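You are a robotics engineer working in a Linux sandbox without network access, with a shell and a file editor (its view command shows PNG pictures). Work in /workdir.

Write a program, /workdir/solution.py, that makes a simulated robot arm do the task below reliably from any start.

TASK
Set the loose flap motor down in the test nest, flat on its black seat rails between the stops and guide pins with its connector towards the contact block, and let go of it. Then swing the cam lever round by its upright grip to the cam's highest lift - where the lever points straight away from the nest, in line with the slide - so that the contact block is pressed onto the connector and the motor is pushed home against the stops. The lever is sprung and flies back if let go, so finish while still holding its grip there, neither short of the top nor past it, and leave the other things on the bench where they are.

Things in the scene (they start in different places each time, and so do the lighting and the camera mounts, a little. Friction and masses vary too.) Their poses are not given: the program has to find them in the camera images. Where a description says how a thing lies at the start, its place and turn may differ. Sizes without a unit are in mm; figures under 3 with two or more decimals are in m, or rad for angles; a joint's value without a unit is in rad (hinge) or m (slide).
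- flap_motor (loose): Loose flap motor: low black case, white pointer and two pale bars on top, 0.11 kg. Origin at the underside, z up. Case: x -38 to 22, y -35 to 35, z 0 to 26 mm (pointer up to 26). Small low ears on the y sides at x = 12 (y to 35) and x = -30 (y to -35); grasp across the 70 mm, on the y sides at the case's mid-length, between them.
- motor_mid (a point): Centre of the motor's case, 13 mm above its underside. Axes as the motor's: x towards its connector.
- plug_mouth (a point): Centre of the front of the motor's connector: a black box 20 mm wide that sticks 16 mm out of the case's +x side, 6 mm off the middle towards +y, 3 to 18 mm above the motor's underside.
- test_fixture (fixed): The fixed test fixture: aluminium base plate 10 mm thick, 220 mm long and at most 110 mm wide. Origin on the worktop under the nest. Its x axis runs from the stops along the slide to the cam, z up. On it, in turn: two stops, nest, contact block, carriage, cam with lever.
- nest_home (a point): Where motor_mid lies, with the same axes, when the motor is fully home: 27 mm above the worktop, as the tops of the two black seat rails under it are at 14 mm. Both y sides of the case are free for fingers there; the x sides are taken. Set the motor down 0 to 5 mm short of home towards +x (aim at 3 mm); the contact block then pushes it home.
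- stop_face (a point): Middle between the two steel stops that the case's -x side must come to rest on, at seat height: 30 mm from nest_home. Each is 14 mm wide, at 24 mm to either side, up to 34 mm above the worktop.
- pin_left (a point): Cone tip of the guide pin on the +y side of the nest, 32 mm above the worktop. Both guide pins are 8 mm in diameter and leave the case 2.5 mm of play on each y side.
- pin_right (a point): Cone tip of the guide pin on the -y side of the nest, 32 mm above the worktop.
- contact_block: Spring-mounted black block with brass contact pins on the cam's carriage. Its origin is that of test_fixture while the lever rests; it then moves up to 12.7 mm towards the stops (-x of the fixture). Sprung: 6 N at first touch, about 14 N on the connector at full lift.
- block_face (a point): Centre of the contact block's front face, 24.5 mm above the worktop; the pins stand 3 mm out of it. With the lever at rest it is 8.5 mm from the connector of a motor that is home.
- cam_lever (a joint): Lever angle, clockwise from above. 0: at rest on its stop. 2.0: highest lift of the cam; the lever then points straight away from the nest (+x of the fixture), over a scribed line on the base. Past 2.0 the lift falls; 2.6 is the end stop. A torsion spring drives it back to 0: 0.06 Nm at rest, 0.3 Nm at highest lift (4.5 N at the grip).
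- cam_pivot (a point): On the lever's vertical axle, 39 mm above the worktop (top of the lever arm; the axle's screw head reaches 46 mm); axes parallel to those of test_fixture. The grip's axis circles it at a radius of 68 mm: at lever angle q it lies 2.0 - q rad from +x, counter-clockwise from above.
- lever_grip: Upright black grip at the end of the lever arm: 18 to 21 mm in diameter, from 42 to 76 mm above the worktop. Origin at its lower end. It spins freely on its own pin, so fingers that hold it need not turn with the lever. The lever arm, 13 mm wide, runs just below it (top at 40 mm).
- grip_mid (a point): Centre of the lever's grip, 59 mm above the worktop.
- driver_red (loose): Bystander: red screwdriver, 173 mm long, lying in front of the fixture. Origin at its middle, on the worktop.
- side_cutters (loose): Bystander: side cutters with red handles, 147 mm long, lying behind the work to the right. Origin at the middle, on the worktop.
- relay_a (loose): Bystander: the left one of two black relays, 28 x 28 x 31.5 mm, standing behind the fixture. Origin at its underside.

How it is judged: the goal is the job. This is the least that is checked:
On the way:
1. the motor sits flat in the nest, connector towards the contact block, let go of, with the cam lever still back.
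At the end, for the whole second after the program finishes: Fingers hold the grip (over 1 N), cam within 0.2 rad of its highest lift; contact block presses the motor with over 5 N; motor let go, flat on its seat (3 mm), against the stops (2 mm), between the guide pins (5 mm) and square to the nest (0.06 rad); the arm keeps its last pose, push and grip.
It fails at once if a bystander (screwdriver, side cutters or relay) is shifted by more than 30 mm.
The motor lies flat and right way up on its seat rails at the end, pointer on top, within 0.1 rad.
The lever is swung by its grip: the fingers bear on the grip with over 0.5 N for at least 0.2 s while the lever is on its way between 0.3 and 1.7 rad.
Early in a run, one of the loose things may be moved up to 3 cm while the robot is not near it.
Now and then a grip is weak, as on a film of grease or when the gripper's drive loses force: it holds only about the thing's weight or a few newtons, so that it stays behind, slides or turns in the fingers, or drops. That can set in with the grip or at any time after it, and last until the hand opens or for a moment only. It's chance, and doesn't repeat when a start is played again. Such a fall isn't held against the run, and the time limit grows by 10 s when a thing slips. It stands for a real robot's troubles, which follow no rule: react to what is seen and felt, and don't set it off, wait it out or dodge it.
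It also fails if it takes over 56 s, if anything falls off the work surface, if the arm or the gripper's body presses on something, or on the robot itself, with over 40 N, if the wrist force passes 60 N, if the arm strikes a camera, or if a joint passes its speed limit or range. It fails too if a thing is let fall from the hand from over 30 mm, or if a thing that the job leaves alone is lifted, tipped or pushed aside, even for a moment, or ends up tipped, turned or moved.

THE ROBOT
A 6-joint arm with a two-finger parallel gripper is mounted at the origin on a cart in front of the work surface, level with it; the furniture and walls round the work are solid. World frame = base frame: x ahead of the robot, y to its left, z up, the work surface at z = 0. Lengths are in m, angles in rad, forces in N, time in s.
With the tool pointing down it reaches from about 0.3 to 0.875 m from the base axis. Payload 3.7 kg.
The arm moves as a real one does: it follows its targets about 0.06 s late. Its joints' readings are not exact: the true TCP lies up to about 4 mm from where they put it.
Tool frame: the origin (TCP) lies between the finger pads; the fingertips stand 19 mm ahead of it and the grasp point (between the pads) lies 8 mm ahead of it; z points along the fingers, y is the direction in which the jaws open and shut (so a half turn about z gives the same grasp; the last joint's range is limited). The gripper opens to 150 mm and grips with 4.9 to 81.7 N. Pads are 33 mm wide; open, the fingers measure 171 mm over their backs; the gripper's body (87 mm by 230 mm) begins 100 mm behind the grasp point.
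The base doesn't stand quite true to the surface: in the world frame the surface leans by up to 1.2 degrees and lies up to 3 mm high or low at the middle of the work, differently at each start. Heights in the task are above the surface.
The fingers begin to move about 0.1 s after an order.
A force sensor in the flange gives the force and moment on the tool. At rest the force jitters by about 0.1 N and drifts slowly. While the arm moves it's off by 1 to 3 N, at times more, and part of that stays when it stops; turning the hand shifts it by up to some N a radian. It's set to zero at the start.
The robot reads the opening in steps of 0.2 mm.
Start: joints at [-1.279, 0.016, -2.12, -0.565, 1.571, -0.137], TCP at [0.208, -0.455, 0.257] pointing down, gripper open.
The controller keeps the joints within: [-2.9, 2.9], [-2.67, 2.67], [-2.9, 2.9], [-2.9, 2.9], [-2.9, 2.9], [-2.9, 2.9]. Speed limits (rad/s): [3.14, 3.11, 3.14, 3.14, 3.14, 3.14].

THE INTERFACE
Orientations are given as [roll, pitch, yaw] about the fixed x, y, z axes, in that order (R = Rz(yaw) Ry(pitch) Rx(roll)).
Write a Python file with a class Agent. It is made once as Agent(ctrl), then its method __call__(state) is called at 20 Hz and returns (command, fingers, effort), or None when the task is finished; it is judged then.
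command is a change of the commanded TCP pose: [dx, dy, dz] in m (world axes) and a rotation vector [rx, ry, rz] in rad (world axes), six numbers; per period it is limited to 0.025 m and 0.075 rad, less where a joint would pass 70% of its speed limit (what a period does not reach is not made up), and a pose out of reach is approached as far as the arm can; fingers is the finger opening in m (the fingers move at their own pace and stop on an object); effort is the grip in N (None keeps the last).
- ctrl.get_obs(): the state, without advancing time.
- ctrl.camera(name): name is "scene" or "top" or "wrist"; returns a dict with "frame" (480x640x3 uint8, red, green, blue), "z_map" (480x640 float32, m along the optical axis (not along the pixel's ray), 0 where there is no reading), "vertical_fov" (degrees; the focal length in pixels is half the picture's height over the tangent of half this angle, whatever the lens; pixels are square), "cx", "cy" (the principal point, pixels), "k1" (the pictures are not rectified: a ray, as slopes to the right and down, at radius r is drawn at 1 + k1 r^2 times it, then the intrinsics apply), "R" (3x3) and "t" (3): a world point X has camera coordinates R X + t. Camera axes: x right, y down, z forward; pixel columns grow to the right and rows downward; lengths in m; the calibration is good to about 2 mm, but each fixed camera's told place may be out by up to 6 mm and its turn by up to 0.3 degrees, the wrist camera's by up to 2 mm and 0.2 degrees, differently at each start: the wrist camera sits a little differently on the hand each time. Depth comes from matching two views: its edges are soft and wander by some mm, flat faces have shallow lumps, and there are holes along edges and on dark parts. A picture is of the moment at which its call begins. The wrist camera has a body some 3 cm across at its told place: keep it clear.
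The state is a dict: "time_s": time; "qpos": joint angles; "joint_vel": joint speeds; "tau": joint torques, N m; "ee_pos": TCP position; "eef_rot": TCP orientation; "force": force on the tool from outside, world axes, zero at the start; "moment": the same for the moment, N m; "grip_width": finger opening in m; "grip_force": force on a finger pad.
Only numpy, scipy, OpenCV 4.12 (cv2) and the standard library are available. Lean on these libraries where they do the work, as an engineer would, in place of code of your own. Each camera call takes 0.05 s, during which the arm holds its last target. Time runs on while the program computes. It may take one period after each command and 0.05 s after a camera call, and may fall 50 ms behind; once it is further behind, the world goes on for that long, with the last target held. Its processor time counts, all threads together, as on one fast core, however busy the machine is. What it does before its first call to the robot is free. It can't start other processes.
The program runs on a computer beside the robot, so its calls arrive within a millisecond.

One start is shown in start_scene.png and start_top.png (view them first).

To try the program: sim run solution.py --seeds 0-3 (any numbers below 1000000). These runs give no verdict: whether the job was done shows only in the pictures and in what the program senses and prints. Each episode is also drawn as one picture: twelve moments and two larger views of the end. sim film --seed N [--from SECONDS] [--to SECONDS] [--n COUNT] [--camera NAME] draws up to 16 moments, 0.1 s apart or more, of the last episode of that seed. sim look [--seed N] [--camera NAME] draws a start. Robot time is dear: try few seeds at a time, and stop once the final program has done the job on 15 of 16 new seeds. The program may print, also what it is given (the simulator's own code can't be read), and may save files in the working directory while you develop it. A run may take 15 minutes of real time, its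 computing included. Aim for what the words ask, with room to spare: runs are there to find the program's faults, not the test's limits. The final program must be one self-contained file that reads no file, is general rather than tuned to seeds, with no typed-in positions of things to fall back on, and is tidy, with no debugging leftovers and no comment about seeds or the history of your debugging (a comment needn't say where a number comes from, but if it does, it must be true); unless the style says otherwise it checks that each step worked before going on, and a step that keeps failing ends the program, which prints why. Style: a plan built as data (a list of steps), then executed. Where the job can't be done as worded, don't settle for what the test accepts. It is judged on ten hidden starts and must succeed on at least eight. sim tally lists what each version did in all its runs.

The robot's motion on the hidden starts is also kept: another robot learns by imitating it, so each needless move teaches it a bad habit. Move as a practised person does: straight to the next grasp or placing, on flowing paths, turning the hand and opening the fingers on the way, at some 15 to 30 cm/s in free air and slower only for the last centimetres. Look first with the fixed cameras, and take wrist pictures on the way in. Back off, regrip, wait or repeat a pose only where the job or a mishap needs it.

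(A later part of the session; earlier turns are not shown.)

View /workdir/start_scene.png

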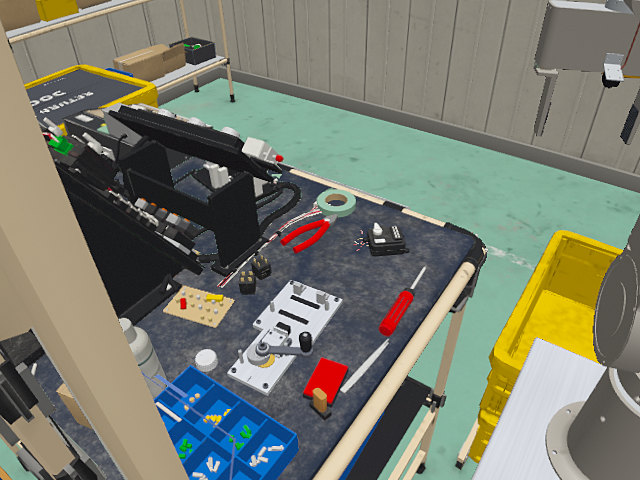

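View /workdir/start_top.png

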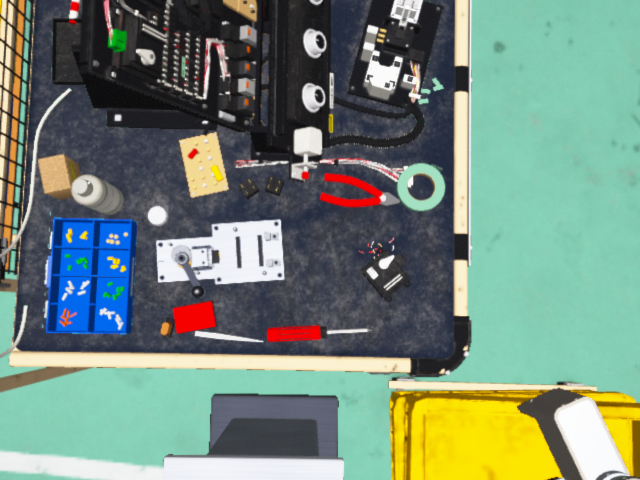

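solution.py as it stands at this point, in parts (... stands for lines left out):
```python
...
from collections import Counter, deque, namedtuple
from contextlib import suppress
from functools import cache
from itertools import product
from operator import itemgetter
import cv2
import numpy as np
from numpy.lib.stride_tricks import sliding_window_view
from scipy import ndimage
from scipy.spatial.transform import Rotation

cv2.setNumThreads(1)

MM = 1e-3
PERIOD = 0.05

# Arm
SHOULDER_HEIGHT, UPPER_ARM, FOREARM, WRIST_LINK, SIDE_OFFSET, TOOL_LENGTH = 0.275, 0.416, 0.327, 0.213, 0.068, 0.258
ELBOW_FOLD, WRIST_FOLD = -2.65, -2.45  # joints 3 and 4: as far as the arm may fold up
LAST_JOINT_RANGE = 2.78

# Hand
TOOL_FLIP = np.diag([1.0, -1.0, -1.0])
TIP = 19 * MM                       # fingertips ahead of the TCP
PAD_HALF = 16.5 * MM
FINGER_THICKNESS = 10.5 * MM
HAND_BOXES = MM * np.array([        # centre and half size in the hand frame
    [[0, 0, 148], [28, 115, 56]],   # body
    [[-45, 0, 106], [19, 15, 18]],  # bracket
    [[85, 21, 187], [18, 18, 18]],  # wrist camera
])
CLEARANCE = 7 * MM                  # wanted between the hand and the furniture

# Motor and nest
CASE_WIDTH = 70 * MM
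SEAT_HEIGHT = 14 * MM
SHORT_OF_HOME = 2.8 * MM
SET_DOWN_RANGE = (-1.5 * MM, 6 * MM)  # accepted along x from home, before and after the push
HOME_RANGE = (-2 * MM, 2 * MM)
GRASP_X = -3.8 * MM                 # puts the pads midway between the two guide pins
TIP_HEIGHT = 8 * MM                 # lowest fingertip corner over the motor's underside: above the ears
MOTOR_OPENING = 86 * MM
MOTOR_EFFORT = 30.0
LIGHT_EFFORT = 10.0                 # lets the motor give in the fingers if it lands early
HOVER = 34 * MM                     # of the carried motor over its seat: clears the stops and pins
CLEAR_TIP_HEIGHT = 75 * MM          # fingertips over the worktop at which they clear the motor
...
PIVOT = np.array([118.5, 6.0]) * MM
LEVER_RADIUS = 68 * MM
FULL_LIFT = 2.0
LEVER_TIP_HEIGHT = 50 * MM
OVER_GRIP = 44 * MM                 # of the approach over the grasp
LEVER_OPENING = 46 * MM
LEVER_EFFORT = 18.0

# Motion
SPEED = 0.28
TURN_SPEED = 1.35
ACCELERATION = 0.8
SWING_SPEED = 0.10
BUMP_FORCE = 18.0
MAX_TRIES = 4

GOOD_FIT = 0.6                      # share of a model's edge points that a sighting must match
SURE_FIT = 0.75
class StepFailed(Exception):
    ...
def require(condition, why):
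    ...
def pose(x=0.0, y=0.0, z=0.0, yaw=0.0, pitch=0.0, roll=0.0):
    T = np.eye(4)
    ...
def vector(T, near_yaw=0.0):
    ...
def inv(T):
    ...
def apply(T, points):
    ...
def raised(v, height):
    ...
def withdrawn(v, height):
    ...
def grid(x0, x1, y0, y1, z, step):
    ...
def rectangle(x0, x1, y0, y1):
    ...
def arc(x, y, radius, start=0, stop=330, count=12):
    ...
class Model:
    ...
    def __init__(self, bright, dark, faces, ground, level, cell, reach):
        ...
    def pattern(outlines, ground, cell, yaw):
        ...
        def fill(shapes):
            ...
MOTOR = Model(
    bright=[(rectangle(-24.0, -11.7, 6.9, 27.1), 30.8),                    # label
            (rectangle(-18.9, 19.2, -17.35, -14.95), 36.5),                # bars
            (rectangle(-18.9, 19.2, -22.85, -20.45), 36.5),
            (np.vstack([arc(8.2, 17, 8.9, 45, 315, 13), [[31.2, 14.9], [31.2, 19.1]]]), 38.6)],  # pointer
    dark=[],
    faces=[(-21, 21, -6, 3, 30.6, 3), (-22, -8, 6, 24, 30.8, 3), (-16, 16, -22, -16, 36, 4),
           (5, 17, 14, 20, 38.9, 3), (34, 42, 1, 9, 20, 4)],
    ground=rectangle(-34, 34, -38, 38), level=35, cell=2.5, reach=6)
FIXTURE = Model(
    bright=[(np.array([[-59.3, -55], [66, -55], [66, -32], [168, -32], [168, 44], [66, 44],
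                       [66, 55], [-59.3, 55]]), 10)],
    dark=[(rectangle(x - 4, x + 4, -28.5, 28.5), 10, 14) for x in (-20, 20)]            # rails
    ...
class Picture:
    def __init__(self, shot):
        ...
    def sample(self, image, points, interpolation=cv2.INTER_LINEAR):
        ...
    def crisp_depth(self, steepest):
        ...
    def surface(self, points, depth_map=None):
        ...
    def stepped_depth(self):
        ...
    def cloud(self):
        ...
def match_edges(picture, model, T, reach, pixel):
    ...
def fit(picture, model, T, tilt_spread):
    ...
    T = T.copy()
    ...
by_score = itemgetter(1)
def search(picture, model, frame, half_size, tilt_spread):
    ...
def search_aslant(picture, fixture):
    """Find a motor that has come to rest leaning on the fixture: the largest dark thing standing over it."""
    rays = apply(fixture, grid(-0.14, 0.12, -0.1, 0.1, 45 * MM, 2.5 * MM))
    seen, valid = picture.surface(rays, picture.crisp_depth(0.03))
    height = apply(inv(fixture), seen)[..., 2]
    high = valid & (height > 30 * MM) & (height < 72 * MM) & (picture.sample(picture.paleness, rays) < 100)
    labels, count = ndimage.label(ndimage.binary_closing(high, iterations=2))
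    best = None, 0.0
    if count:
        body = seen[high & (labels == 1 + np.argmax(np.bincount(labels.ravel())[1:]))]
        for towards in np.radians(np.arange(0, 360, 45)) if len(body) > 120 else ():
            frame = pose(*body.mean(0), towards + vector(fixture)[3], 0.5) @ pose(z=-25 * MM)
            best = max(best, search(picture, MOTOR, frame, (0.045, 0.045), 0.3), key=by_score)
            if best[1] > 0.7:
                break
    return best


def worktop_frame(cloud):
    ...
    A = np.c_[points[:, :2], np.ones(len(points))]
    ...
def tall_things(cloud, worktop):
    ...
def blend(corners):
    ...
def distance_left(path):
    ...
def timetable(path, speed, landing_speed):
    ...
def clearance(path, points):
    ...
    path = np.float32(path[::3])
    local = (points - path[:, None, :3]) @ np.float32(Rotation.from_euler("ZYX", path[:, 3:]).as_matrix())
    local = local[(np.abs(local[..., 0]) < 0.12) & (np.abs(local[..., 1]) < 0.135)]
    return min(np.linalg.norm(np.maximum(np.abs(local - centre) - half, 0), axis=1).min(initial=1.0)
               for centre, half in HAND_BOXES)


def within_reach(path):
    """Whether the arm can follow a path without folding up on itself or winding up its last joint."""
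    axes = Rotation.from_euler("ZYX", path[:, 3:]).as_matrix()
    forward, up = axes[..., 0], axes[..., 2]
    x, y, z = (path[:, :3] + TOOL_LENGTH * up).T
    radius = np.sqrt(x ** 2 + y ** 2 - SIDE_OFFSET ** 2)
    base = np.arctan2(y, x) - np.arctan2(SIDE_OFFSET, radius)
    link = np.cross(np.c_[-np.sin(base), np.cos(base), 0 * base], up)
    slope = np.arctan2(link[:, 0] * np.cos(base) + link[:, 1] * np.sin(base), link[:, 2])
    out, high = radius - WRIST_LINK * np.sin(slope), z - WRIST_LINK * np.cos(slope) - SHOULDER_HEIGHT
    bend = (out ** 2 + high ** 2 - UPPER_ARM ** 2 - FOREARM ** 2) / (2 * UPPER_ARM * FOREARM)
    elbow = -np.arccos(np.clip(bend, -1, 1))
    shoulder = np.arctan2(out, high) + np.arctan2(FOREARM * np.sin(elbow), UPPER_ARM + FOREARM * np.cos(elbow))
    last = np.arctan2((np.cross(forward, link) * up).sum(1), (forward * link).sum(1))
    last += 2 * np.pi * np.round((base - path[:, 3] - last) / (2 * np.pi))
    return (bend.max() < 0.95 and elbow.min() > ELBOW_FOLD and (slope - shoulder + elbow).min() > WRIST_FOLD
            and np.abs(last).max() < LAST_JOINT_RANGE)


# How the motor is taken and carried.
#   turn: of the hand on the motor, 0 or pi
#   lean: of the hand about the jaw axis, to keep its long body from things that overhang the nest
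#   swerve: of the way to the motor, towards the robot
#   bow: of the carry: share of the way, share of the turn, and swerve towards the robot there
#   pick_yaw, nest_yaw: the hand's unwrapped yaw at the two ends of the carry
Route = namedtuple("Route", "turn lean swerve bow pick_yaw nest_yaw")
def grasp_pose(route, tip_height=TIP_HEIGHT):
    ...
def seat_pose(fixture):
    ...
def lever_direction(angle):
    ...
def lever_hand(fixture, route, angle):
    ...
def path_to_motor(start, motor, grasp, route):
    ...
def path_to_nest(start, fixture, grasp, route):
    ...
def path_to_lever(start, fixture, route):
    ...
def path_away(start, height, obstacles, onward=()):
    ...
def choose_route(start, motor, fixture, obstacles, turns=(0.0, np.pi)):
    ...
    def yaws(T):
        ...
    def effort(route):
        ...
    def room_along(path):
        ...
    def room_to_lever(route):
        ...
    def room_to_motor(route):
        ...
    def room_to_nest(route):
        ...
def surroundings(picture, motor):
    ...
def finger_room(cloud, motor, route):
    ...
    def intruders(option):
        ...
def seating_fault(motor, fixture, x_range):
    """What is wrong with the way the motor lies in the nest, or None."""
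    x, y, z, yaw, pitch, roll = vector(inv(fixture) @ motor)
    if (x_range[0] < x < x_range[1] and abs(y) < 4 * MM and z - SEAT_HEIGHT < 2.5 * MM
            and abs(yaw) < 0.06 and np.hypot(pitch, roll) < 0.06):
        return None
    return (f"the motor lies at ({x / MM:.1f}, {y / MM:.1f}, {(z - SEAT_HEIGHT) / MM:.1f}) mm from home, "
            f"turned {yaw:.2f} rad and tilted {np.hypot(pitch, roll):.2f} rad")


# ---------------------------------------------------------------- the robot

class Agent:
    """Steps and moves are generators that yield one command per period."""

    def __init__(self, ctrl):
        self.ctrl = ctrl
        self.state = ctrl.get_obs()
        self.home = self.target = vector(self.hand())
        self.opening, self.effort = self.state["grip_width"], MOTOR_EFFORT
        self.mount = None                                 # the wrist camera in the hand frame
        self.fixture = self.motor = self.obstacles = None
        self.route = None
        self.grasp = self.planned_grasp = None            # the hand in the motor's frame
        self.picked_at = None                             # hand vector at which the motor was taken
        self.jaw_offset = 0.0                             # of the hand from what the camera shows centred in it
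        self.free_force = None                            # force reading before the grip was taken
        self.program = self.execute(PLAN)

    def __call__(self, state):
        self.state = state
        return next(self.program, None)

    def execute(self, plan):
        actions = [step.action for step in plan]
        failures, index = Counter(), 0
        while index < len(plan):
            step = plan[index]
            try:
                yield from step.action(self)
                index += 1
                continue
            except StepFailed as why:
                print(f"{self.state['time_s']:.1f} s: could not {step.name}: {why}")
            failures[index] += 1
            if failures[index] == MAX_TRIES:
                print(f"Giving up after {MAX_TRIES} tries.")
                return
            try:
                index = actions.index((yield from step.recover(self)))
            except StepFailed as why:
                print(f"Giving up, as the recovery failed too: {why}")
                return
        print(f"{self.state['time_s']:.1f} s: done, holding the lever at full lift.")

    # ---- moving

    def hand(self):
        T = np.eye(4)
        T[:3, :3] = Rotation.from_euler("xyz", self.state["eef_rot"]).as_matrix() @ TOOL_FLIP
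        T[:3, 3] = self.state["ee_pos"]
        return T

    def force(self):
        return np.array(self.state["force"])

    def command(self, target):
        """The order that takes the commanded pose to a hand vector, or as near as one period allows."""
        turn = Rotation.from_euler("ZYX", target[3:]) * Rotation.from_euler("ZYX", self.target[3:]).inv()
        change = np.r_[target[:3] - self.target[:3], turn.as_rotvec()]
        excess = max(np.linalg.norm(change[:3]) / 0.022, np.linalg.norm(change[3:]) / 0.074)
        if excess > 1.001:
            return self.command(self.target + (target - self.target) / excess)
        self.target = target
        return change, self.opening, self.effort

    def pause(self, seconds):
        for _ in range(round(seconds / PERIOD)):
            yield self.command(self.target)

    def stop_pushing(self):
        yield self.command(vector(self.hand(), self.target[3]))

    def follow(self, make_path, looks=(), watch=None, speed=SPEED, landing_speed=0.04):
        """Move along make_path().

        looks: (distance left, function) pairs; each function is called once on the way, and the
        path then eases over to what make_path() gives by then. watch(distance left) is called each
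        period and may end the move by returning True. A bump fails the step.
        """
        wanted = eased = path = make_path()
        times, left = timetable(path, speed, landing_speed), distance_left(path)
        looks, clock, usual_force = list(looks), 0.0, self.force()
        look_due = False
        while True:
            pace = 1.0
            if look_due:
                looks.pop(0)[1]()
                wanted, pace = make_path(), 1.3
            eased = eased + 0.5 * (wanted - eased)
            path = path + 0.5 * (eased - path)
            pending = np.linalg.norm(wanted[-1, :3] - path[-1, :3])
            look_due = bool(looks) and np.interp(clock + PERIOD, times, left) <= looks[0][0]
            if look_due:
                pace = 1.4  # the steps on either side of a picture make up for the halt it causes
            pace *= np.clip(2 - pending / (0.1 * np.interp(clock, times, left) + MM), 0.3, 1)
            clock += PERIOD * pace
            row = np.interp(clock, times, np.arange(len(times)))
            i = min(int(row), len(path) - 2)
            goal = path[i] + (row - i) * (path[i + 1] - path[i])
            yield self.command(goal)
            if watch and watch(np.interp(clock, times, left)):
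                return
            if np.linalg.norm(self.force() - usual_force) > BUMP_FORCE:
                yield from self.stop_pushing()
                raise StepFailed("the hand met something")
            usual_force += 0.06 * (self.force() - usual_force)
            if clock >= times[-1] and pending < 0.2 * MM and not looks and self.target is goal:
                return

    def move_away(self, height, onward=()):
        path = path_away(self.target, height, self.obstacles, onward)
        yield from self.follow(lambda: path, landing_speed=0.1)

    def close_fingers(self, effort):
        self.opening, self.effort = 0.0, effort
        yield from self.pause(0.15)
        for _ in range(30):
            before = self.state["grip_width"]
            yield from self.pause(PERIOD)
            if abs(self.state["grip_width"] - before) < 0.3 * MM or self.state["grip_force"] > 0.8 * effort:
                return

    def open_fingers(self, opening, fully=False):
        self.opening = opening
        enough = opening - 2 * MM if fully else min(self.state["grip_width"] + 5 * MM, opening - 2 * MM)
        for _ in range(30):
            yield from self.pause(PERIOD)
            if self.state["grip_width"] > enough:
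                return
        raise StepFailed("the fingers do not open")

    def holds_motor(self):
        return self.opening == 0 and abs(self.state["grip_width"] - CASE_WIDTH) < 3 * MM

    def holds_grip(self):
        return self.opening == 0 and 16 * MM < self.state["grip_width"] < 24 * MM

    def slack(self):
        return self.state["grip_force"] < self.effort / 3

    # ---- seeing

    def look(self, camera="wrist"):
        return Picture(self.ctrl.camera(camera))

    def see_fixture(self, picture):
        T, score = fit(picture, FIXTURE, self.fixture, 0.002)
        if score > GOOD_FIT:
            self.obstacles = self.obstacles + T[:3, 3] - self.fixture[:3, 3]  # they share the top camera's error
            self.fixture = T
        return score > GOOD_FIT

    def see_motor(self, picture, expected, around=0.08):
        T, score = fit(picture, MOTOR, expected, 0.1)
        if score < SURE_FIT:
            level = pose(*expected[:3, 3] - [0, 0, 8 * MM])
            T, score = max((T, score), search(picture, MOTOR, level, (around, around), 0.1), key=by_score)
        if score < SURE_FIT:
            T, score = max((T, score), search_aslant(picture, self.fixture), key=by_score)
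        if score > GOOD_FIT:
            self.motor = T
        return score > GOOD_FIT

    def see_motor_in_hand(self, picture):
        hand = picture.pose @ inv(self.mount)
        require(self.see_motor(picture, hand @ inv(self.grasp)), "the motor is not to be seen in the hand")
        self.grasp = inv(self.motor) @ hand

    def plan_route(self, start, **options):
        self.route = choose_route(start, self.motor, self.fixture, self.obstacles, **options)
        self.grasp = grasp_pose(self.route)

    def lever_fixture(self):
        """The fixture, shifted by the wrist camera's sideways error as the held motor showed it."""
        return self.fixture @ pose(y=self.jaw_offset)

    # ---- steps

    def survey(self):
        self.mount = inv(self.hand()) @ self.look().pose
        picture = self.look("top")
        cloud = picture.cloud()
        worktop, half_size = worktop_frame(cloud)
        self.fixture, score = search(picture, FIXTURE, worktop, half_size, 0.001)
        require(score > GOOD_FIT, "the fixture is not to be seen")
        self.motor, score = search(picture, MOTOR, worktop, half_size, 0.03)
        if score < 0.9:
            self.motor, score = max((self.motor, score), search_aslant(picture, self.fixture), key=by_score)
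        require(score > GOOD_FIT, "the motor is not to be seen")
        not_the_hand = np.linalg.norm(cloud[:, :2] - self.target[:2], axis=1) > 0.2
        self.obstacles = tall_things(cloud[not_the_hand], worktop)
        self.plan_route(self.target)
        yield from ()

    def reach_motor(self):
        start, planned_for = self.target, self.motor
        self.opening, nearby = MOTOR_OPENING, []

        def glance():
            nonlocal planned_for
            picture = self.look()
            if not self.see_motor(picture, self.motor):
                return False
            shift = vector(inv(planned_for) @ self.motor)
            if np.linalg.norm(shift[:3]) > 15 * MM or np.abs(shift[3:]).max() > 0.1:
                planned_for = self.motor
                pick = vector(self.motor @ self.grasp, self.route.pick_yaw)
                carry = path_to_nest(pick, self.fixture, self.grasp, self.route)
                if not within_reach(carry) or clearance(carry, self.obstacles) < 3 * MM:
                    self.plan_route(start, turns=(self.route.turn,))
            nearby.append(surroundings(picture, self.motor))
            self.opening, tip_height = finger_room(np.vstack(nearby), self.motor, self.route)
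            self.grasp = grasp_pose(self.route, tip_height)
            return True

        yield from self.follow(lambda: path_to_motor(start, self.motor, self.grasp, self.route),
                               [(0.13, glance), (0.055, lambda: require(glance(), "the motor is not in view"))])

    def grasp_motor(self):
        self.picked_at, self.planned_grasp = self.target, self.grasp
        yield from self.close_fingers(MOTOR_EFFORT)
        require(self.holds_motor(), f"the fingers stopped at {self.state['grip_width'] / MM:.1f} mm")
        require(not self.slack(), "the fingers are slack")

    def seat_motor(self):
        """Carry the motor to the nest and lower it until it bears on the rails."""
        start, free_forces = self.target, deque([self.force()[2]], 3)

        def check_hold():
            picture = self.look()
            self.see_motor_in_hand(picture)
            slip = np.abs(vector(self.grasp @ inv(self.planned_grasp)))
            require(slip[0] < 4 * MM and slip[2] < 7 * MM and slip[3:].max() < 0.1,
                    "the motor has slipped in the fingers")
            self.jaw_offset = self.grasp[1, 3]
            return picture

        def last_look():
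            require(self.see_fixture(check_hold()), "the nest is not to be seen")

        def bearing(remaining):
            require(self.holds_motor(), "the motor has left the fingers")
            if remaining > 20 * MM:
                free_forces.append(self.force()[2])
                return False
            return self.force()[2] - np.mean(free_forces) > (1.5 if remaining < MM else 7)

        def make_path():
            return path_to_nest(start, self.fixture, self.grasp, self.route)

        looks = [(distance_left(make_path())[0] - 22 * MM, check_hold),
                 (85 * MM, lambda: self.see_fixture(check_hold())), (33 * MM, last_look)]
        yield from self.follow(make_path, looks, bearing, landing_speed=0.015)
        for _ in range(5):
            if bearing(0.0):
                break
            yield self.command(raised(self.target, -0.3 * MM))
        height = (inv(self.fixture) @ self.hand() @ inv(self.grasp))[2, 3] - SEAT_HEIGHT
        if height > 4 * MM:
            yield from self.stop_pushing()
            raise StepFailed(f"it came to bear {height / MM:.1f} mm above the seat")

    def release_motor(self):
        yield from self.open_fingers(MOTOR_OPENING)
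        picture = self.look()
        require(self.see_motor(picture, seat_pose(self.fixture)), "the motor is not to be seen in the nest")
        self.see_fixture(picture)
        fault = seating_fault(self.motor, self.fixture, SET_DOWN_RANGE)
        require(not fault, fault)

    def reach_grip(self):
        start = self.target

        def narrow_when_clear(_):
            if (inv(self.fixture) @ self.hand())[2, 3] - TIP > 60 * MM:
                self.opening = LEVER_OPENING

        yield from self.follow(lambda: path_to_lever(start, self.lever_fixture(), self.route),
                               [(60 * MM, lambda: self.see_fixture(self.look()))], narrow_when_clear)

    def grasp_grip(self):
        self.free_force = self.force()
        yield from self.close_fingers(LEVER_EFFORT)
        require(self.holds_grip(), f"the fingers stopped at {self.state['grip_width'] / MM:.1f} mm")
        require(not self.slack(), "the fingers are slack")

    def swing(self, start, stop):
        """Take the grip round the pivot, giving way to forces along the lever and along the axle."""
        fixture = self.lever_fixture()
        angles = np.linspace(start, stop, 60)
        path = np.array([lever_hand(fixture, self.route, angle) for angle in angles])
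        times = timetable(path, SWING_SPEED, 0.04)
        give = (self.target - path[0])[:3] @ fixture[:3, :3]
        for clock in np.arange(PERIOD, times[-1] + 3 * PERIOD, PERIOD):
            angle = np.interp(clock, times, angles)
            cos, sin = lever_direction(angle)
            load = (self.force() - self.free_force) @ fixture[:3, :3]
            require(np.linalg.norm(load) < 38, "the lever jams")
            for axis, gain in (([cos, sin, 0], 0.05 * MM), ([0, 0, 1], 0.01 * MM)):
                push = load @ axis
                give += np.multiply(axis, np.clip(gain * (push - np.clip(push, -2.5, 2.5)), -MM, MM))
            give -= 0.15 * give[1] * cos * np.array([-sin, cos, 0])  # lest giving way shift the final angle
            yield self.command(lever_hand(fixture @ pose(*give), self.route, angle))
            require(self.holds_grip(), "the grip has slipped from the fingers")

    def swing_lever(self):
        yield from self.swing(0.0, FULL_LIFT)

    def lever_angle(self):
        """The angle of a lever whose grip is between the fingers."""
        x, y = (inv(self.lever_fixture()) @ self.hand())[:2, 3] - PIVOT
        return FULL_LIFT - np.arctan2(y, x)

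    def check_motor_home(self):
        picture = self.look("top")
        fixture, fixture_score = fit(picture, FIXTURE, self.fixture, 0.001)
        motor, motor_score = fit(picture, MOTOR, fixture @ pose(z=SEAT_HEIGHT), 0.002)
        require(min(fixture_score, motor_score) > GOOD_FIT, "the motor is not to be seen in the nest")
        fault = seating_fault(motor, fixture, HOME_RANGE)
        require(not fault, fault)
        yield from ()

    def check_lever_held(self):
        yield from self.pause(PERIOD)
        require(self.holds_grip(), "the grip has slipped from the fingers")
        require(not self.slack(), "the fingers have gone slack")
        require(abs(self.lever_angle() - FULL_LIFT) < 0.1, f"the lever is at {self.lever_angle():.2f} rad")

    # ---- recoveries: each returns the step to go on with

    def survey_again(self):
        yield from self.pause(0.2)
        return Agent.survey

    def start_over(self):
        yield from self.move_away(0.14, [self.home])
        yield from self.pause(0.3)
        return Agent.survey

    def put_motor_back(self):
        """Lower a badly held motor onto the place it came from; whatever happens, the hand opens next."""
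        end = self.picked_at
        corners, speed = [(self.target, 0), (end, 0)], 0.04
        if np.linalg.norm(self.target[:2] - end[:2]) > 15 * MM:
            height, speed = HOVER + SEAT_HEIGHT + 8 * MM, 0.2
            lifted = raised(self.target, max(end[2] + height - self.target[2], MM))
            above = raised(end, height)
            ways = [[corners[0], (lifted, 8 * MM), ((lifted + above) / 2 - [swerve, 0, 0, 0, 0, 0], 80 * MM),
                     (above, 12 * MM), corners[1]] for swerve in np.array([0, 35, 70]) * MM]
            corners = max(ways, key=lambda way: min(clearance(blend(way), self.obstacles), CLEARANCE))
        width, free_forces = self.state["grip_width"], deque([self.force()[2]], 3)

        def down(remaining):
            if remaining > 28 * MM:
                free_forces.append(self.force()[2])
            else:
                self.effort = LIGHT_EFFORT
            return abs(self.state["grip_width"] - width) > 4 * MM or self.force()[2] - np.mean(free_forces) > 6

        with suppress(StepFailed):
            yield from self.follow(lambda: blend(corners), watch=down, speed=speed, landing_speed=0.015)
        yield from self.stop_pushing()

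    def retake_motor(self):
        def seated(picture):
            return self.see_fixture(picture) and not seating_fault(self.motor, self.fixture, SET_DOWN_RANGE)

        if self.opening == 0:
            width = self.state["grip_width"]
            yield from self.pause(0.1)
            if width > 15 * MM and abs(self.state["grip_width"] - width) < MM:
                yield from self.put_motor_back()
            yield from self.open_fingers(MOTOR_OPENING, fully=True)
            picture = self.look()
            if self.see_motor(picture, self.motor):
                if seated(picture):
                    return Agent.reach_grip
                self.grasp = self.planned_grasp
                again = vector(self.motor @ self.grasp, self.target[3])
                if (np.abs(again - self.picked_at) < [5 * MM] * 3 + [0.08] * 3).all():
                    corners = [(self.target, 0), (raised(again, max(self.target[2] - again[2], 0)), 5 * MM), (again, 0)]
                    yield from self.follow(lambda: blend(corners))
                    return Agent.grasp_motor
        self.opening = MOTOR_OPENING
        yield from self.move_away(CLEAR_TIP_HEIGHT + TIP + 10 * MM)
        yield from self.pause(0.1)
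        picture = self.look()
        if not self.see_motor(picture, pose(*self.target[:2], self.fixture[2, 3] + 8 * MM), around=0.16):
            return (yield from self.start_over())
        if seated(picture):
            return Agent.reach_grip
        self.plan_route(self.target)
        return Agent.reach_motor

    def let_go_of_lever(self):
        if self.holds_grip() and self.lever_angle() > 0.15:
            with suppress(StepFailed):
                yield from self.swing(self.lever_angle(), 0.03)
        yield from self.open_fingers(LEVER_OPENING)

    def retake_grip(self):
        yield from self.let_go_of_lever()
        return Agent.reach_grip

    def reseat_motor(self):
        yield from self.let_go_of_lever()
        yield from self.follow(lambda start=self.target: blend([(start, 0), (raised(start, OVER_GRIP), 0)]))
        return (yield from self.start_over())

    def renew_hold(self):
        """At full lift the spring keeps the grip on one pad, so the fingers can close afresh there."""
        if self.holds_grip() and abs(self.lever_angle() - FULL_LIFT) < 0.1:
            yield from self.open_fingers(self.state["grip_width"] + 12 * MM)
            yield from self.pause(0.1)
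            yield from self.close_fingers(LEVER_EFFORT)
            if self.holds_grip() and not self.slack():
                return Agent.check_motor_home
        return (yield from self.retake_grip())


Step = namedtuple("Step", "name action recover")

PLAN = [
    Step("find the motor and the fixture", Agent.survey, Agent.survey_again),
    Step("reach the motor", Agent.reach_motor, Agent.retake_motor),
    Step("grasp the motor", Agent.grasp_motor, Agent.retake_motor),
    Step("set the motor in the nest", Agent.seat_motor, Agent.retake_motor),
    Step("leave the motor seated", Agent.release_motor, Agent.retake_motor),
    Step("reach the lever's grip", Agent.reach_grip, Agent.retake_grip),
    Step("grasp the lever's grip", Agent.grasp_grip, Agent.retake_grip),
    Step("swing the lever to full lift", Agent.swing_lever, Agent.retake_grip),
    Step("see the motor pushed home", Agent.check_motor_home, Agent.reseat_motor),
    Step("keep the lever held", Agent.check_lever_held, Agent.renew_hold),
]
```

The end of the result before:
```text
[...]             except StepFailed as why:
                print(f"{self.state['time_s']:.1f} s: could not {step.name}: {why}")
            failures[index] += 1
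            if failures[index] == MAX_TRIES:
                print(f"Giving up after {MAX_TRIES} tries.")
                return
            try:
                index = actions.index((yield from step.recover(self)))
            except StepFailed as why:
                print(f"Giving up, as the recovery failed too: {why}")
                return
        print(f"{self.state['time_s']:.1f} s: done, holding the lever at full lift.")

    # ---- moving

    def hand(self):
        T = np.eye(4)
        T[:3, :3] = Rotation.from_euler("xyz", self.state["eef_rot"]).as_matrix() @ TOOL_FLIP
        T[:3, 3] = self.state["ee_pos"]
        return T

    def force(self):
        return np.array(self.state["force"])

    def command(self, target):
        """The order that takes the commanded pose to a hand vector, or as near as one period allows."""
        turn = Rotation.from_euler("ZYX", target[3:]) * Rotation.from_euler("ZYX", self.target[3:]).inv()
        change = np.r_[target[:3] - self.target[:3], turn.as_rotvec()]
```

```bash
cd /workdir; python3 - <<'E'
s=open('solution.py').read()
def rep(a,b):
    global s
    assert s.count(a)==1,a
    s=s.replace(a,b)
def between(a,b,new):
    global s
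    i=s.index(a); j=s.index(b,i) if b else len(s)
    s=s[:i]+new+s[j:]
between("def within_reach(","# How the motor is taken",'''def joint_angles(path):
    """The six joint angles at each row of a path."""
    axes = Rotation.from_euler("ZYX", path[:, 3:]).as_matrix()
    forward, up = axes[..., 0], axes[..., 2]
    x, y, z = (path[:, :3] + TOOL_LENGTH * up).T
    radius = np.sqrt(x ** 2 + y ** 2 - SIDE_OFFSET ** 2)
    base = np.arctan2(y, x) - np.arctan2(SIDE_OFFSET, radius)
    sideways = np.c_[-np.sin(base), np.cos(base), np.zeros(len(path))]
    link = np.cross(sideways, up)
    slope = np.arctan2(link[:, 0] * np.cos(base) + link[:, 1] * np.sin(base), link[:, 2])
    out, high = radius - WRIST_LINK * np.sin(slope), z - WRIST_LINK * np.cos(slope) - SHOULDER_HEIGHT
    bend = (out ** 2 + high ** 2 - UPPER_ARM ** 2 - FOREARM ** 2) / (2 * UPPER_ARM * FOREARM)
    elbow = -np.arccos(np.clip(bend, -1, 1))
    shoulder = np.arctan2(out, high) + np.arctan2(FOREARM * np.sin(elbow), UPPER_ARM + FOREARM * np.cos(elbow))
    last = np.arctan2((np.cross(forward, link) * up).sum(1), (forward * link).sum(1))
    last += 2 * np.pi * np.round((base - path[:, 3] - last) / (2 * np.pi))
    return np.c_[base, shoulder, elbow, slope - shoulder + elbow, np.arccos((sideways * up).sum(1)), last]


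def within_reach(path):
    """Whether the arm can follow a path without stretching out, folding up or winding up its last joint."""
    _, _, elbow, wrist, _, last = joint_angles(path).T
    return (elbow.max() < -0.3 and elbow.min() > ELBOW_FOLD and wrist.min() > WRIST_FOLD
            and np.abs(last).max() < LAST_JOINT_RANGE)


''')
rep('''        excess = max(np.linalg.norm(change[:3]) / 0.022, np.linalg.norm(change[3:]) / 0.074)
''','''        joint_steps = np.diff(joint_angles(np.array([self.target, target])), axis=0)
        excess = max(np.linalg.norm(change[:3]) / MAX_STEP, np.linalg.norm(change[3:]) / MAX_TURN,
                     np.abs(joint_steps).max() / MAX_JOINT_STEP)
''')
rep("SPEED = 0.28\n","MAX_STEP, MAX_TURN, MAX_JOINT_STEP = 0.022, 0.074, 0.1  # per period: within what the controller lets through\nSPEED = 0.28\n")
rep("        look_due = False\n        while True:","        look_due = behind = False\n        while True:")
rep("            clock += PERIOD * pace\n","            clock += PERIOD * pace * (0.6 if behind else 1)\n")
rep("            yield self.command(goal)\n","            yield self.command(goal)\n            behind = self.target is not goal\n")
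rep("not looks and self.target is goal:","not looks and not behind:")
rep("if best[1] > 0.7:","if best[1] > GOOD_FIT:")
between("    def let_go_of_lever","    def renew_hold",'''    def let_go_of_lever(self):
        """Lead the lever back if it is still held, then open; tell whether the grip is between the fingers."""
        if self.holds_grip() and self.lever_angle() > 0.15:
            with suppress(StepFailed):
                yield from self.swing(self.lever_angle(), 0.03)
        at_rest = self.holds_grip() and self.lever_angle() < 0.15
        yield from self.open_fingers(LEVER_OPENING, fully=True)
        return at_rest

    def retake_grip(self):
        return Agent.grasp_grip if (yield from self.let_go_of_lever()) else Agent.reach_grip

    def reseat_motor(self):
        yield from self.let_go_of_lever()
        return (yield from self.start_over())

''')
rep("SET_DOWN_RANGE = (-1.5 * MM, 6 * MM)  # accepted along x from home, before and after the push\nHOME_RANGE = (-2 * MM, 2 * MM)\n","SET_DOWN_RANGE = (-1.5 * MM, 6 * MM)  # accepted along x from home, before the push\nHOME_RANGE = (-2 * MM, 2 * MM)      # and after it\n")
rep("SHOULDER_HEIGHT, UPPER_ARM, FOREARM, WRIST_LINK, SIDE_OFFSET, TOOL_LENGTH = 0.275, 0.416, 0.327, 0.213, 0.068, 0.258","SHOULDER_HEIGHT, UPPER_ARM, FOREARM = 0.275, 0.416, 0.327\nWRIST_LINK, SIDE_OFFSET, TOOL_LENGTH = 0.213, 0.068, 0.258")
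open('solution.py','w').write(s)
E
python3 - <<'E'
import pickle,glob
from solution import *
np.set_printoptions(suppress=True,linewidth=200,precision=3)
for f in sorted(glob.glob('data/r68*.pkl')+glob.glob('data/r69*.pkl')):
    log=pickle.load(open(f,'rb'))[0];path=np.array([l[1] for l in log]);q=joint_angles(path)
    i=[l[2] for l in log].index('seat_motor')-1
    print(abs(np.diff(q,axis=0)).max(0),'ik err',abs(q[i]-log[i][0]['qpos']).max().round(3),'min force',min(l[0]['grip_force'] for l in log if l[2] in('seat_motor','swing_lever')).__round__(1))
E
python3 -m pyflakes solution.py 2>/dev/null; awk 'length>120' solution.py; grep -n "def go\b\|self.go(" solution.py; sed -n '/def follow/,$p' solution.py
```

```text
[0.036 0.048 0.029 0.053 0.015 0.092] ik err 0.005 min force 17.9
[0.043 0.056 0.032 0.06  0.027 0.071] ik err 0.003 min force 17.9
[0.031 0.044 0.035 0.044 0.014 0.061] ik err 0.002 min force 17.9
[0.06  0.076 0.042 0.089 0.058 0.078] ik err 0.003 min force 17.9
[0.031 0.036 0.03  0.037 0.004 0.087] ik err 0.002 min force 17.9
[0.027 0.041 0.027 0.05  0.006 0.066] ik err 0.002 min force 17.9
[0.027 0.05  0.025 0.049 0.03  0.093] ik err 0.003 min force 17.9
[0.032 0.043 0.03  0.047 0.002 0.049] ik err 0.004 min force 17.9
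[0.032 0.046 0.029 0.054 0.003 0.052] ik err 0.002 min force 17.9
[0.03  0.036 0.025 0.044 0.036 0.062] ik err 0.002 min force 17.9
    def follow(self, make_path, looks=(), watch=None, speed=SPEED, landing_speed=0.04):
        """Move along make_path().

        looks: (distance left, function) pairs; each function is called once on the way, and the
        path then eases over to what make_path() gives by then. watch(distance left) is called each
        period and may end the move by returning True. A bump fails the step.
        """
        wanted = eased = path = make_path()
        times, left = timetable(path, speed, landing_speed), distance_left(path)
        looks, clock, usual_force = list(looks), 0.0, self.force()
        look_due = behind = False
        while True:
            pace = 1.0
            if look_due:
                looks.pop(0)[1]()
                wanted, pace = make_path(), 1.3
            eased = eased + 0.5 * (wanted - eased)
            path = path + 0.5 * (eased - path)
            pending = np.linalg.norm(wanted[-1, :3] - path[-1, :3])
            look_due = bool(looks) and np.interp(clock + PERIOD, times, left) <= looks[0][0]
            if look_due:
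                pace = 1.4  # the steps on either side of a picture make up for the halt it causes
            pace *= np.clip(2 - pending / (0.1 * np.interp(clock, times, left) + MM), 0.3, 1)
            clock += PERIOD * pace * (0.6 if behind else 1)
            row = np.interp(clock, times, np.arange(len(times)))
            i = min(int(row), len(path) - 2)
            goal = path[i] + (row - i) * (path[i + 1] - path[i])
            yield self.command(goal)
            behind = self.target is not goal
            if watch and watch(np.interp(clock, times, left)):
                return
            if np.linalg.norm(self.force() - usual_force) > BUMP_FORCE:
                yield from self.stop_pushing()
                raise StepFailed("the hand met something")
            usual_force += 0.06 * (self.force() - usual_force)
            if clock >= times[-1] and pending < 0.2 * MM and not looks and not behind:
                return

    def move_away(self, height, onward=()):
        path = path_away(self.target, height, self.obstacles, onward)
        yield from self.follow(lambda: path, landing_speed=0.1)

    def close_fingers(self, effort):
        self.opening, self.effort = 0.0, effort
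        yield from self.pause(0.15)
        for _ in range(30):
            before = self.state["grip_width"]
            yield from self.pause(PERIOD)
            if abs(self.state["grip_width"] - before) < 0.3 * MM or self.state["grip_force"] > 0.8 * effort:
                return

    def open_fingers(self, opening, fully=False):
        self.opening = opening
        enough = opening - 2 * MM if fully else min(self.state["grip_width"] + 5 * MM, opening - 2 * MM)
        for _ in range(30):
            yield from self.pause(PERIOD)
            if self.state["grip_width"] > enough:
                return
        raise StepFailed("the fingers do not open")

    def holds_motor(self):
        return self.opening == 0 and abs(self.state["grip_width"] - CASE_WIDTH) < 3 * MM

    def holds_grip(self):
        return self.opening == 0 and 16 * MM < self.state["grip_width"] < 24 * MM

    def slack(self):
        return self.state["grip_force"] < self.effort / 3

    # ---- seeing

    def look(self, camera="wrist"):
        return Picture(self.ctrl.camera(camera))

    def see_fixture(self, picture):
        T, score = fit(picture, FIXTURE, self.fixture, 0.002)
        if score > GOOD_FIT:
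            self.obstacles = self.obstacles + T[:3, 3] - self.fixture[:3, 3]  # they share the top camera's error
            self.fixture = T
        return score > GOOD_FIT

    def see_motor(self, picture, expected, around=0.08):
        T, score = fit(picture, MOTOR, expected, 0.1)
        if score < SURE_FIT:
            level = pose(*expected[:3, 3] - [0, 0, 8 * MM])
            T, score = max((T, score), search(picture, MOTOR, level, (around, around), 0.1), key=by_score)
        if score < SURE_FIT:
            T, score = max((T, score), search_aslant(picture, self.fixture), key=by_score)
        if score > GOOD_FIT:
            self.motor = T
        return score > GOOD_FIT

    def see_motor_in_hand(self, picture):
        hand = picture.pose @ inv(self.mount)
        require(self.see_motor(picture, hand @ inv(self.grasp)), "the motor is not to be seen in the hand")
        self.grasp = inv(self.motor) @ hand

    def plan_route(self, start, **options):
        self.route = choose_route(start, self.motor, self.fixture, self.obstacles, **options)
        self.grasp = grasp_pose(self.route)

    def lever_fixture(self):
        """The fixture, shifted by the wrist camera's sideways error as the held motor showed it."""
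        return self.fixture @ pose(y=self.jaw_offset)

    # ---- steps

    def survey(self):
        self.mount = inv(self.hand()) @ self.look().pose
        picture = self.look("top")
        cloud = picture.cloud()
        worktop, half_size = worktop_frame(cloud)
        self.fixture, score = search(picture, FIXTURE, worktop, half_size, 0.001)
        require(score > GOOD_FIT, "the fixture is not to be seen")
        self.motor, score = search(picture, MOTOR, worktop, half_size, 0.03)
        if score < 0.9:
            self.motor, score = max((self.motor, score), search_aslant(picture, self.fixture), key=by_score)
        require(score > GOOD_FIT, "the motor is not to be seen")
        not_the_hand = np.linalg.norm(cloud[:, :2] - self.target[:2], axis=1) > 0.2
        self.obstacles = tall_things(cloud[not_the_hand], worktop)
        self.plan_route(self.target)
        yield from ()

    def reach_motor(self):
        start, planned_for = self.target, self.motor
        self.opening, nearby = MOTOR_OPENING, []

        def glance():
            nonlocal planned_for
            picture = self.look()
            if not self.see_motor(picture, self.motor):
                return False
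            shift = vector(inv(planned_for) @ self.motor)
            if np.linalg.norm(shift[:3]) > 15 * MM or np.abs(shift[3:]).max() > 0.1:
                planned_for = self.motor
                pick = vector(self.motor @ self.grasp, self.route.pick_yaw)
                carry = path_to_nest(pick, self.fixture, self.grasp, self.route)
                if not within_reach(carry) or clearance(carry, self.obstacles) < 3 * MM:
                    self.plan_route(start, turns=(self.route.turn,))
            nearby.append(surroundings(picture, self.motor))
            self.opening, tip_height = finger_room(np.vstack(nearby), self.motor, self.route)
            self.grasp = grasp_pose(self.route, tip_height)
            return True

        yield from self.follow(lambda: path_to_motor(start, self.motor, self.grasp, self.route),
                               [(0.13, glance), (0.055, lambda: require(glance(), "the motor is not in view"))])

    def grasp_motor(self):
        self.picked_at, self.planned_grasp = self.target, self.grasp
        yield from self.close_fingers(MOTOR_EFFORT)
        require(self.holds_motor(), f"the fingers stopped at {self.state['grip_width'] / MM:.1f} mm")
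        require(not self.slack(), "the fingers are slack")

    def seat_motor(self):
        """Carry the motor to the nest and lower it until it bears on the rails."""
        start, free_forces = self.target, deque([self.force()[2]], 3)

        def check_hold():
            picture = self.look()
            self.see_motor_in_hand(picture)
            slip = np.abs(vector(self.grasp @ inv(self.planned_grasp)))
            require(slip[0] < 4 * MM and slip[2] < 7 * MM and slip[3:].max() < 0.1,
                    "the motor has slipped in the fingers")
            self.jaw_offset = self.grasp[1, 3]
            return picture

        def last_look():
            require(self.see_fixture(check_hold()), "the nest is not to be seen")

        def bearing(remaining):
            require(self.holds_motor(), "the motor has left the fingers")
            if remaining > 20 * MM:
                free_forces.append(self.force()[2])
                return False
            return self.force()[2] - np.mean(free_forces) > (1.5 if remaining < MM else 7)

        def make_path():
            return path_to_nest(start, self.fixture, self.grasp, self.route)

        looks = [(distance_left(make_path())[0] - 22 * MM, check_hold),
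                 (85 * MM, lambda: self.see_fixture(check_hold())), (33 * MM, last_look)]
        yield from self.follow(make_path, looks, bearing, landing_speed=0.015)
        for _ in range(5):
            if bearing(0.0):
                break
            yield self.command(raised(self.target, -0.3 * MM))
        height = (inv(self.fixture) @ self.hand() @ inv(self.grasp))[2, 3] - SEAT_HEIGHT
        if height > 4 * MM:
            yield from self.stop_pushing()
            raise StepFailed(f"it came to bear {height / MM:.1f} mm above the seat")

    def release_motor(self):
        yield from self.open_fingers(MOTOR_OPENING)
        picture = self.look()
        require(self.see_motor(picture, seat_pose(self.fixture)), "the motor is not to be seen in the nest")
        self.see_fixture(picture)
        fault = seating_fault(self.motor, self.fixture, SET_DOWN_RANGE)
        require(not fault, fault)

    def reach_grip(self):
        start = self.target

        def narrow_when_clear(_):
            if (inv(self.fixture) @ self.hand())[2, 3] - TIP > 60 * MM:
                self.opening = LEVER_OPENING

        yield from self.follow(lambda: path_to_lever(start, self.lever_fixture(), self.route),
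                               [(60 * MM, lambda: self.see_fixture(self.look()))], narrow_when_clear)

    def grasp_grip(self):
        self.free_force = self.force()
        yield from self.close_fingers(LEVER_EFFORT)
        require(self.holds_grip(), f"the fingers stopped at {self.state['grip_width'] / MM:.1f} mm")
        require(not self.slack(), "the fingers are slack")

    def swing(self, start, stop):
        """Take the grip round the pivot, giving way to forces along the lever and along the axle."""
        fixture = self.lever_fixture()
        angles = np.linspace(start, stop, 60)
        path = np.array([lever_hand(fixture, self.route, angle) for angle in angles])
        times = timetable(path, SWING_SPEED, 0.04)
        give = (self.target - path[0])[:3] @ fixture[:3, :3]
        for clock in np.arange(PERIOD, times[-1] + 3 * PERIOD, PERIOD):
            angle = np.interp(clock, times, angles)
            cos, sin = lever_direction(angle)
            load = (self.force() - self.free_force) @ fixture[:3, :3]
            require(np.linalg.norm(load) < 38, "the lever jams")
            for axis, gain in (([cos, sin, 0], 0.05 * MM), ([0, 0, 1], 0.01 * MM)):
                push = load @ axis
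                give += np.multiply(axis, np.clip(gain * (push - np.clip(push, -2.5, 2.5)), -MM, MM))
            give -= 0.15 * give[1] * cos * np.array([-sin, cos, 0])  # lest giving way shift the final angle
            yield self.command(lever_hand(fixture @ pose(*give), self.route, angle))
            require(self.holds_grip(), "the grip has slipped from the fingers")

    def swing_lever(self):
        yield from self.swing(0.0, FULL_LIFT)

    def lever_angle(self):
        """The angle of a lever whose grip is between the fingers."""
        x, y = (inv(self.lever_fixture()) @ self.hand())[:2, 3] - PIVOT
        return FULL_LIFT - np.arctan2(y, x)

    def check_motor_home(self):
        picture = self.look("top")
        fixture, fixture_score = fit(picture, FIXTURE, self.fixture, 0.001)
        motor, motor_score = fit(picture, MOTOR, fixture @ pose(z=SEAT_HEIGHT), 0.002)
        require(min(fixture_score, motor_score) > GOOD_FIT, "the motor is not to be seen in the nest")
        fault = seating_fault(motor, fixture, HOME_RANGE)
        require(not fault, fault)
        yield from ()

    def check_lever_held(self):
        yield from self.pause(PERIOD)
        require(self.holds_grip(), "the grip has slipped from the fingers")
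        require(not self.slack(), "the fingers have gone slack")
        require(abs(self.lever_angle() - FULL_LIFT) < 0.1, f"the lever is at {self.lever_angle():.2f} rad")

    # ---- recoveries: each returns the step to go on with

    def survey_again(self):
        yield from self.pause(0.2)
        return Agent.survey

    def start_over(self):
        yield from self.move_away(0.14, [self.home])
        yield from self.pause(0.3)
        return Agent.survey

    def put_motor_back(self):
        """Lower a badly held motor onto the place it came from; whatever happens, the hand opens next."""
        end = self.picked_at
        corners, speed = [(self.target, 0), (end, 0)], 0.04
        if np.linalg.norm(self.target[:2] - end[:2]) > 15 * MM:
            height, speed = HOVER + SEAT_HEIGHT + 8 * MM, 0.2
            lifted = raised(self.target, max(end[2] + height - self.target[2], MM))
            above = raised(end, height)
            ways = [[corners[0], (lifted, 8 * MM), ((lifted + above) / 2 - [swerve, 0, 0, 0, 0, 0], 80 * MM),
                     (above, 12 * MM), corners[1]] for swerve in np.array([0, 35, 70]) * MM]
            corners = max(ways, key=lambda way: min(clearance(blend(way), self.obstacles), CLEARANCE))
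        width, free_forces = self.state["grip_width"], deque([self.force()[2]], 3)

        def down(remaining):
            if remaining > 28 * MM:
                free_forces.append(self.force()[2])
            else:
                self.effort = LIGHT_EFFORT
            return abs(self.state["grip_width"] - width) > 4 * MM or self.force()[2] - np.mean(free_forces) > 6

        with suppress(StepFailed):
            yield from self.follow(lambda: blend(corners), watch=down, speed=speed, landing_speed=0.015)
        yield from self.stop_pushing()

    def retake_motor(self):
        def seated(picture):
            return self.see_fixture(picture) and not seating_fault(self.motor, self.fixture, SET_DOWN_RANGE)

        if self.opening == 0:
            width = self.state["grip_width"]
            yield from self.pause(0.1)
            if width > 15 * MM and abs(self.state["grip_width"] - width) < MM:
                yield from self.put_motor_back()
            yield from self.open_fingers(MOTOR_OPENING, fully=True)
            picture = self.look()
            if self.see_motor(picture, self.motor):
                if seated(picture):
                    return Agent.reach_grip
                self.grasp = self.planned_grasp
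                again = vector(self.motor @ self.grasp, self.target[3])
                if (np.abs(again - self.picked_at) < [5 * MM] * 3 + [0.08] * 3).all():
                    corners = [(self.target, 0), (raised(again, max(self.target[2] - again[2], 0)), 5 * MM), (again, 0)]
                    yield from self.follow(lambda: blend(corners))
                    return Agent.grasp_motor
        self.opening = MOTOR_OPENING
        yield from self.move_away(CLEAR_TIP_HEIGHT + TIP + 10 * MM)
        yield from self.pause(0.1)
        picture = self.look()
        if not self.see_motor(picture, pose(*self.target[:2], self.fixture[2, 3] + 8 * MM), around=0.16):
            return (yield from self.start_over())
        if seated(picture):
            return Agent.reach_grip
        self.plan_route(self.target)
        return Agent.reach_motor

    def let_go_of_lever(self):
        """Lead the lever back if it is still held, then open; tell whether the grip is between the fingers."""
        if self.holds_grip() and self.lever_angle() > 0.15:
            with suppress(StepFailed):
                yield from self.swing(self.lever_angle(), 0.03)
        at_rest = self.holds_grip() and self.lever_angle() < 0.15
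        yield from self.open_fingers(LEVER_OPENING, fully=True)
        return at_rest

    def retake_grip(self):
        return Agent.grasp_grip if (yield from self.let_go_of_lever()) else Agent.reach_grip

    def reseat_motor(self):
        yield from self.let_go_of_lever()
        return (yield from self.start_over())

    def renew_hold(self):
        """At full lift the spring keeps the grip on one pad, so the fingers can close afresh there."""
        if self.holds_grip() and abs(self.lever_angle() - FULL_LIFT) < 0.1:
            yield from self.open_fingers(self.state["grip_width"] + 12 * MM)
            yield from self.pause(0.1)
            yield from self.close_fingers(LEVER_EFFORT)
            if self.holds_grip() and not self.slack():
                return Agent.check_motor_home
        return (yield from self.retake_grip())


Step = namedtuple("Step", "name action recover")

PLAN = [
    Step("find the motor and the fixture", Agent.survey, Agent.survey_again),
    Step("reach the motor", Agent.reach_motor, Agent.retake_motor),
    Step("grasp the motor", Agent.grasp_motor, Agent.retake_motor),
    Step("set the motor in the nest", Agent.seat_motor, Agent.retake_motor),
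    Step("leave the motor seated", Agent.release_motor, Agent.retake_motor),
    Step("reach the lever's grip", Agent.reach_grip, Agent.retake_grip),
    Step("grasp the lever's grip", Agent.grasp_grip, Agent.retake_grip),
    Step("swing the lever to full lift", Agent.swing_lever, Agent.retake_grip),
    Step("see the motor pushed home", Agent.check_motor_home, Agent.reseat_motor),
    Step("keep the lever held", Agent.check_lever_held, Agent.renew_hold),
]
```

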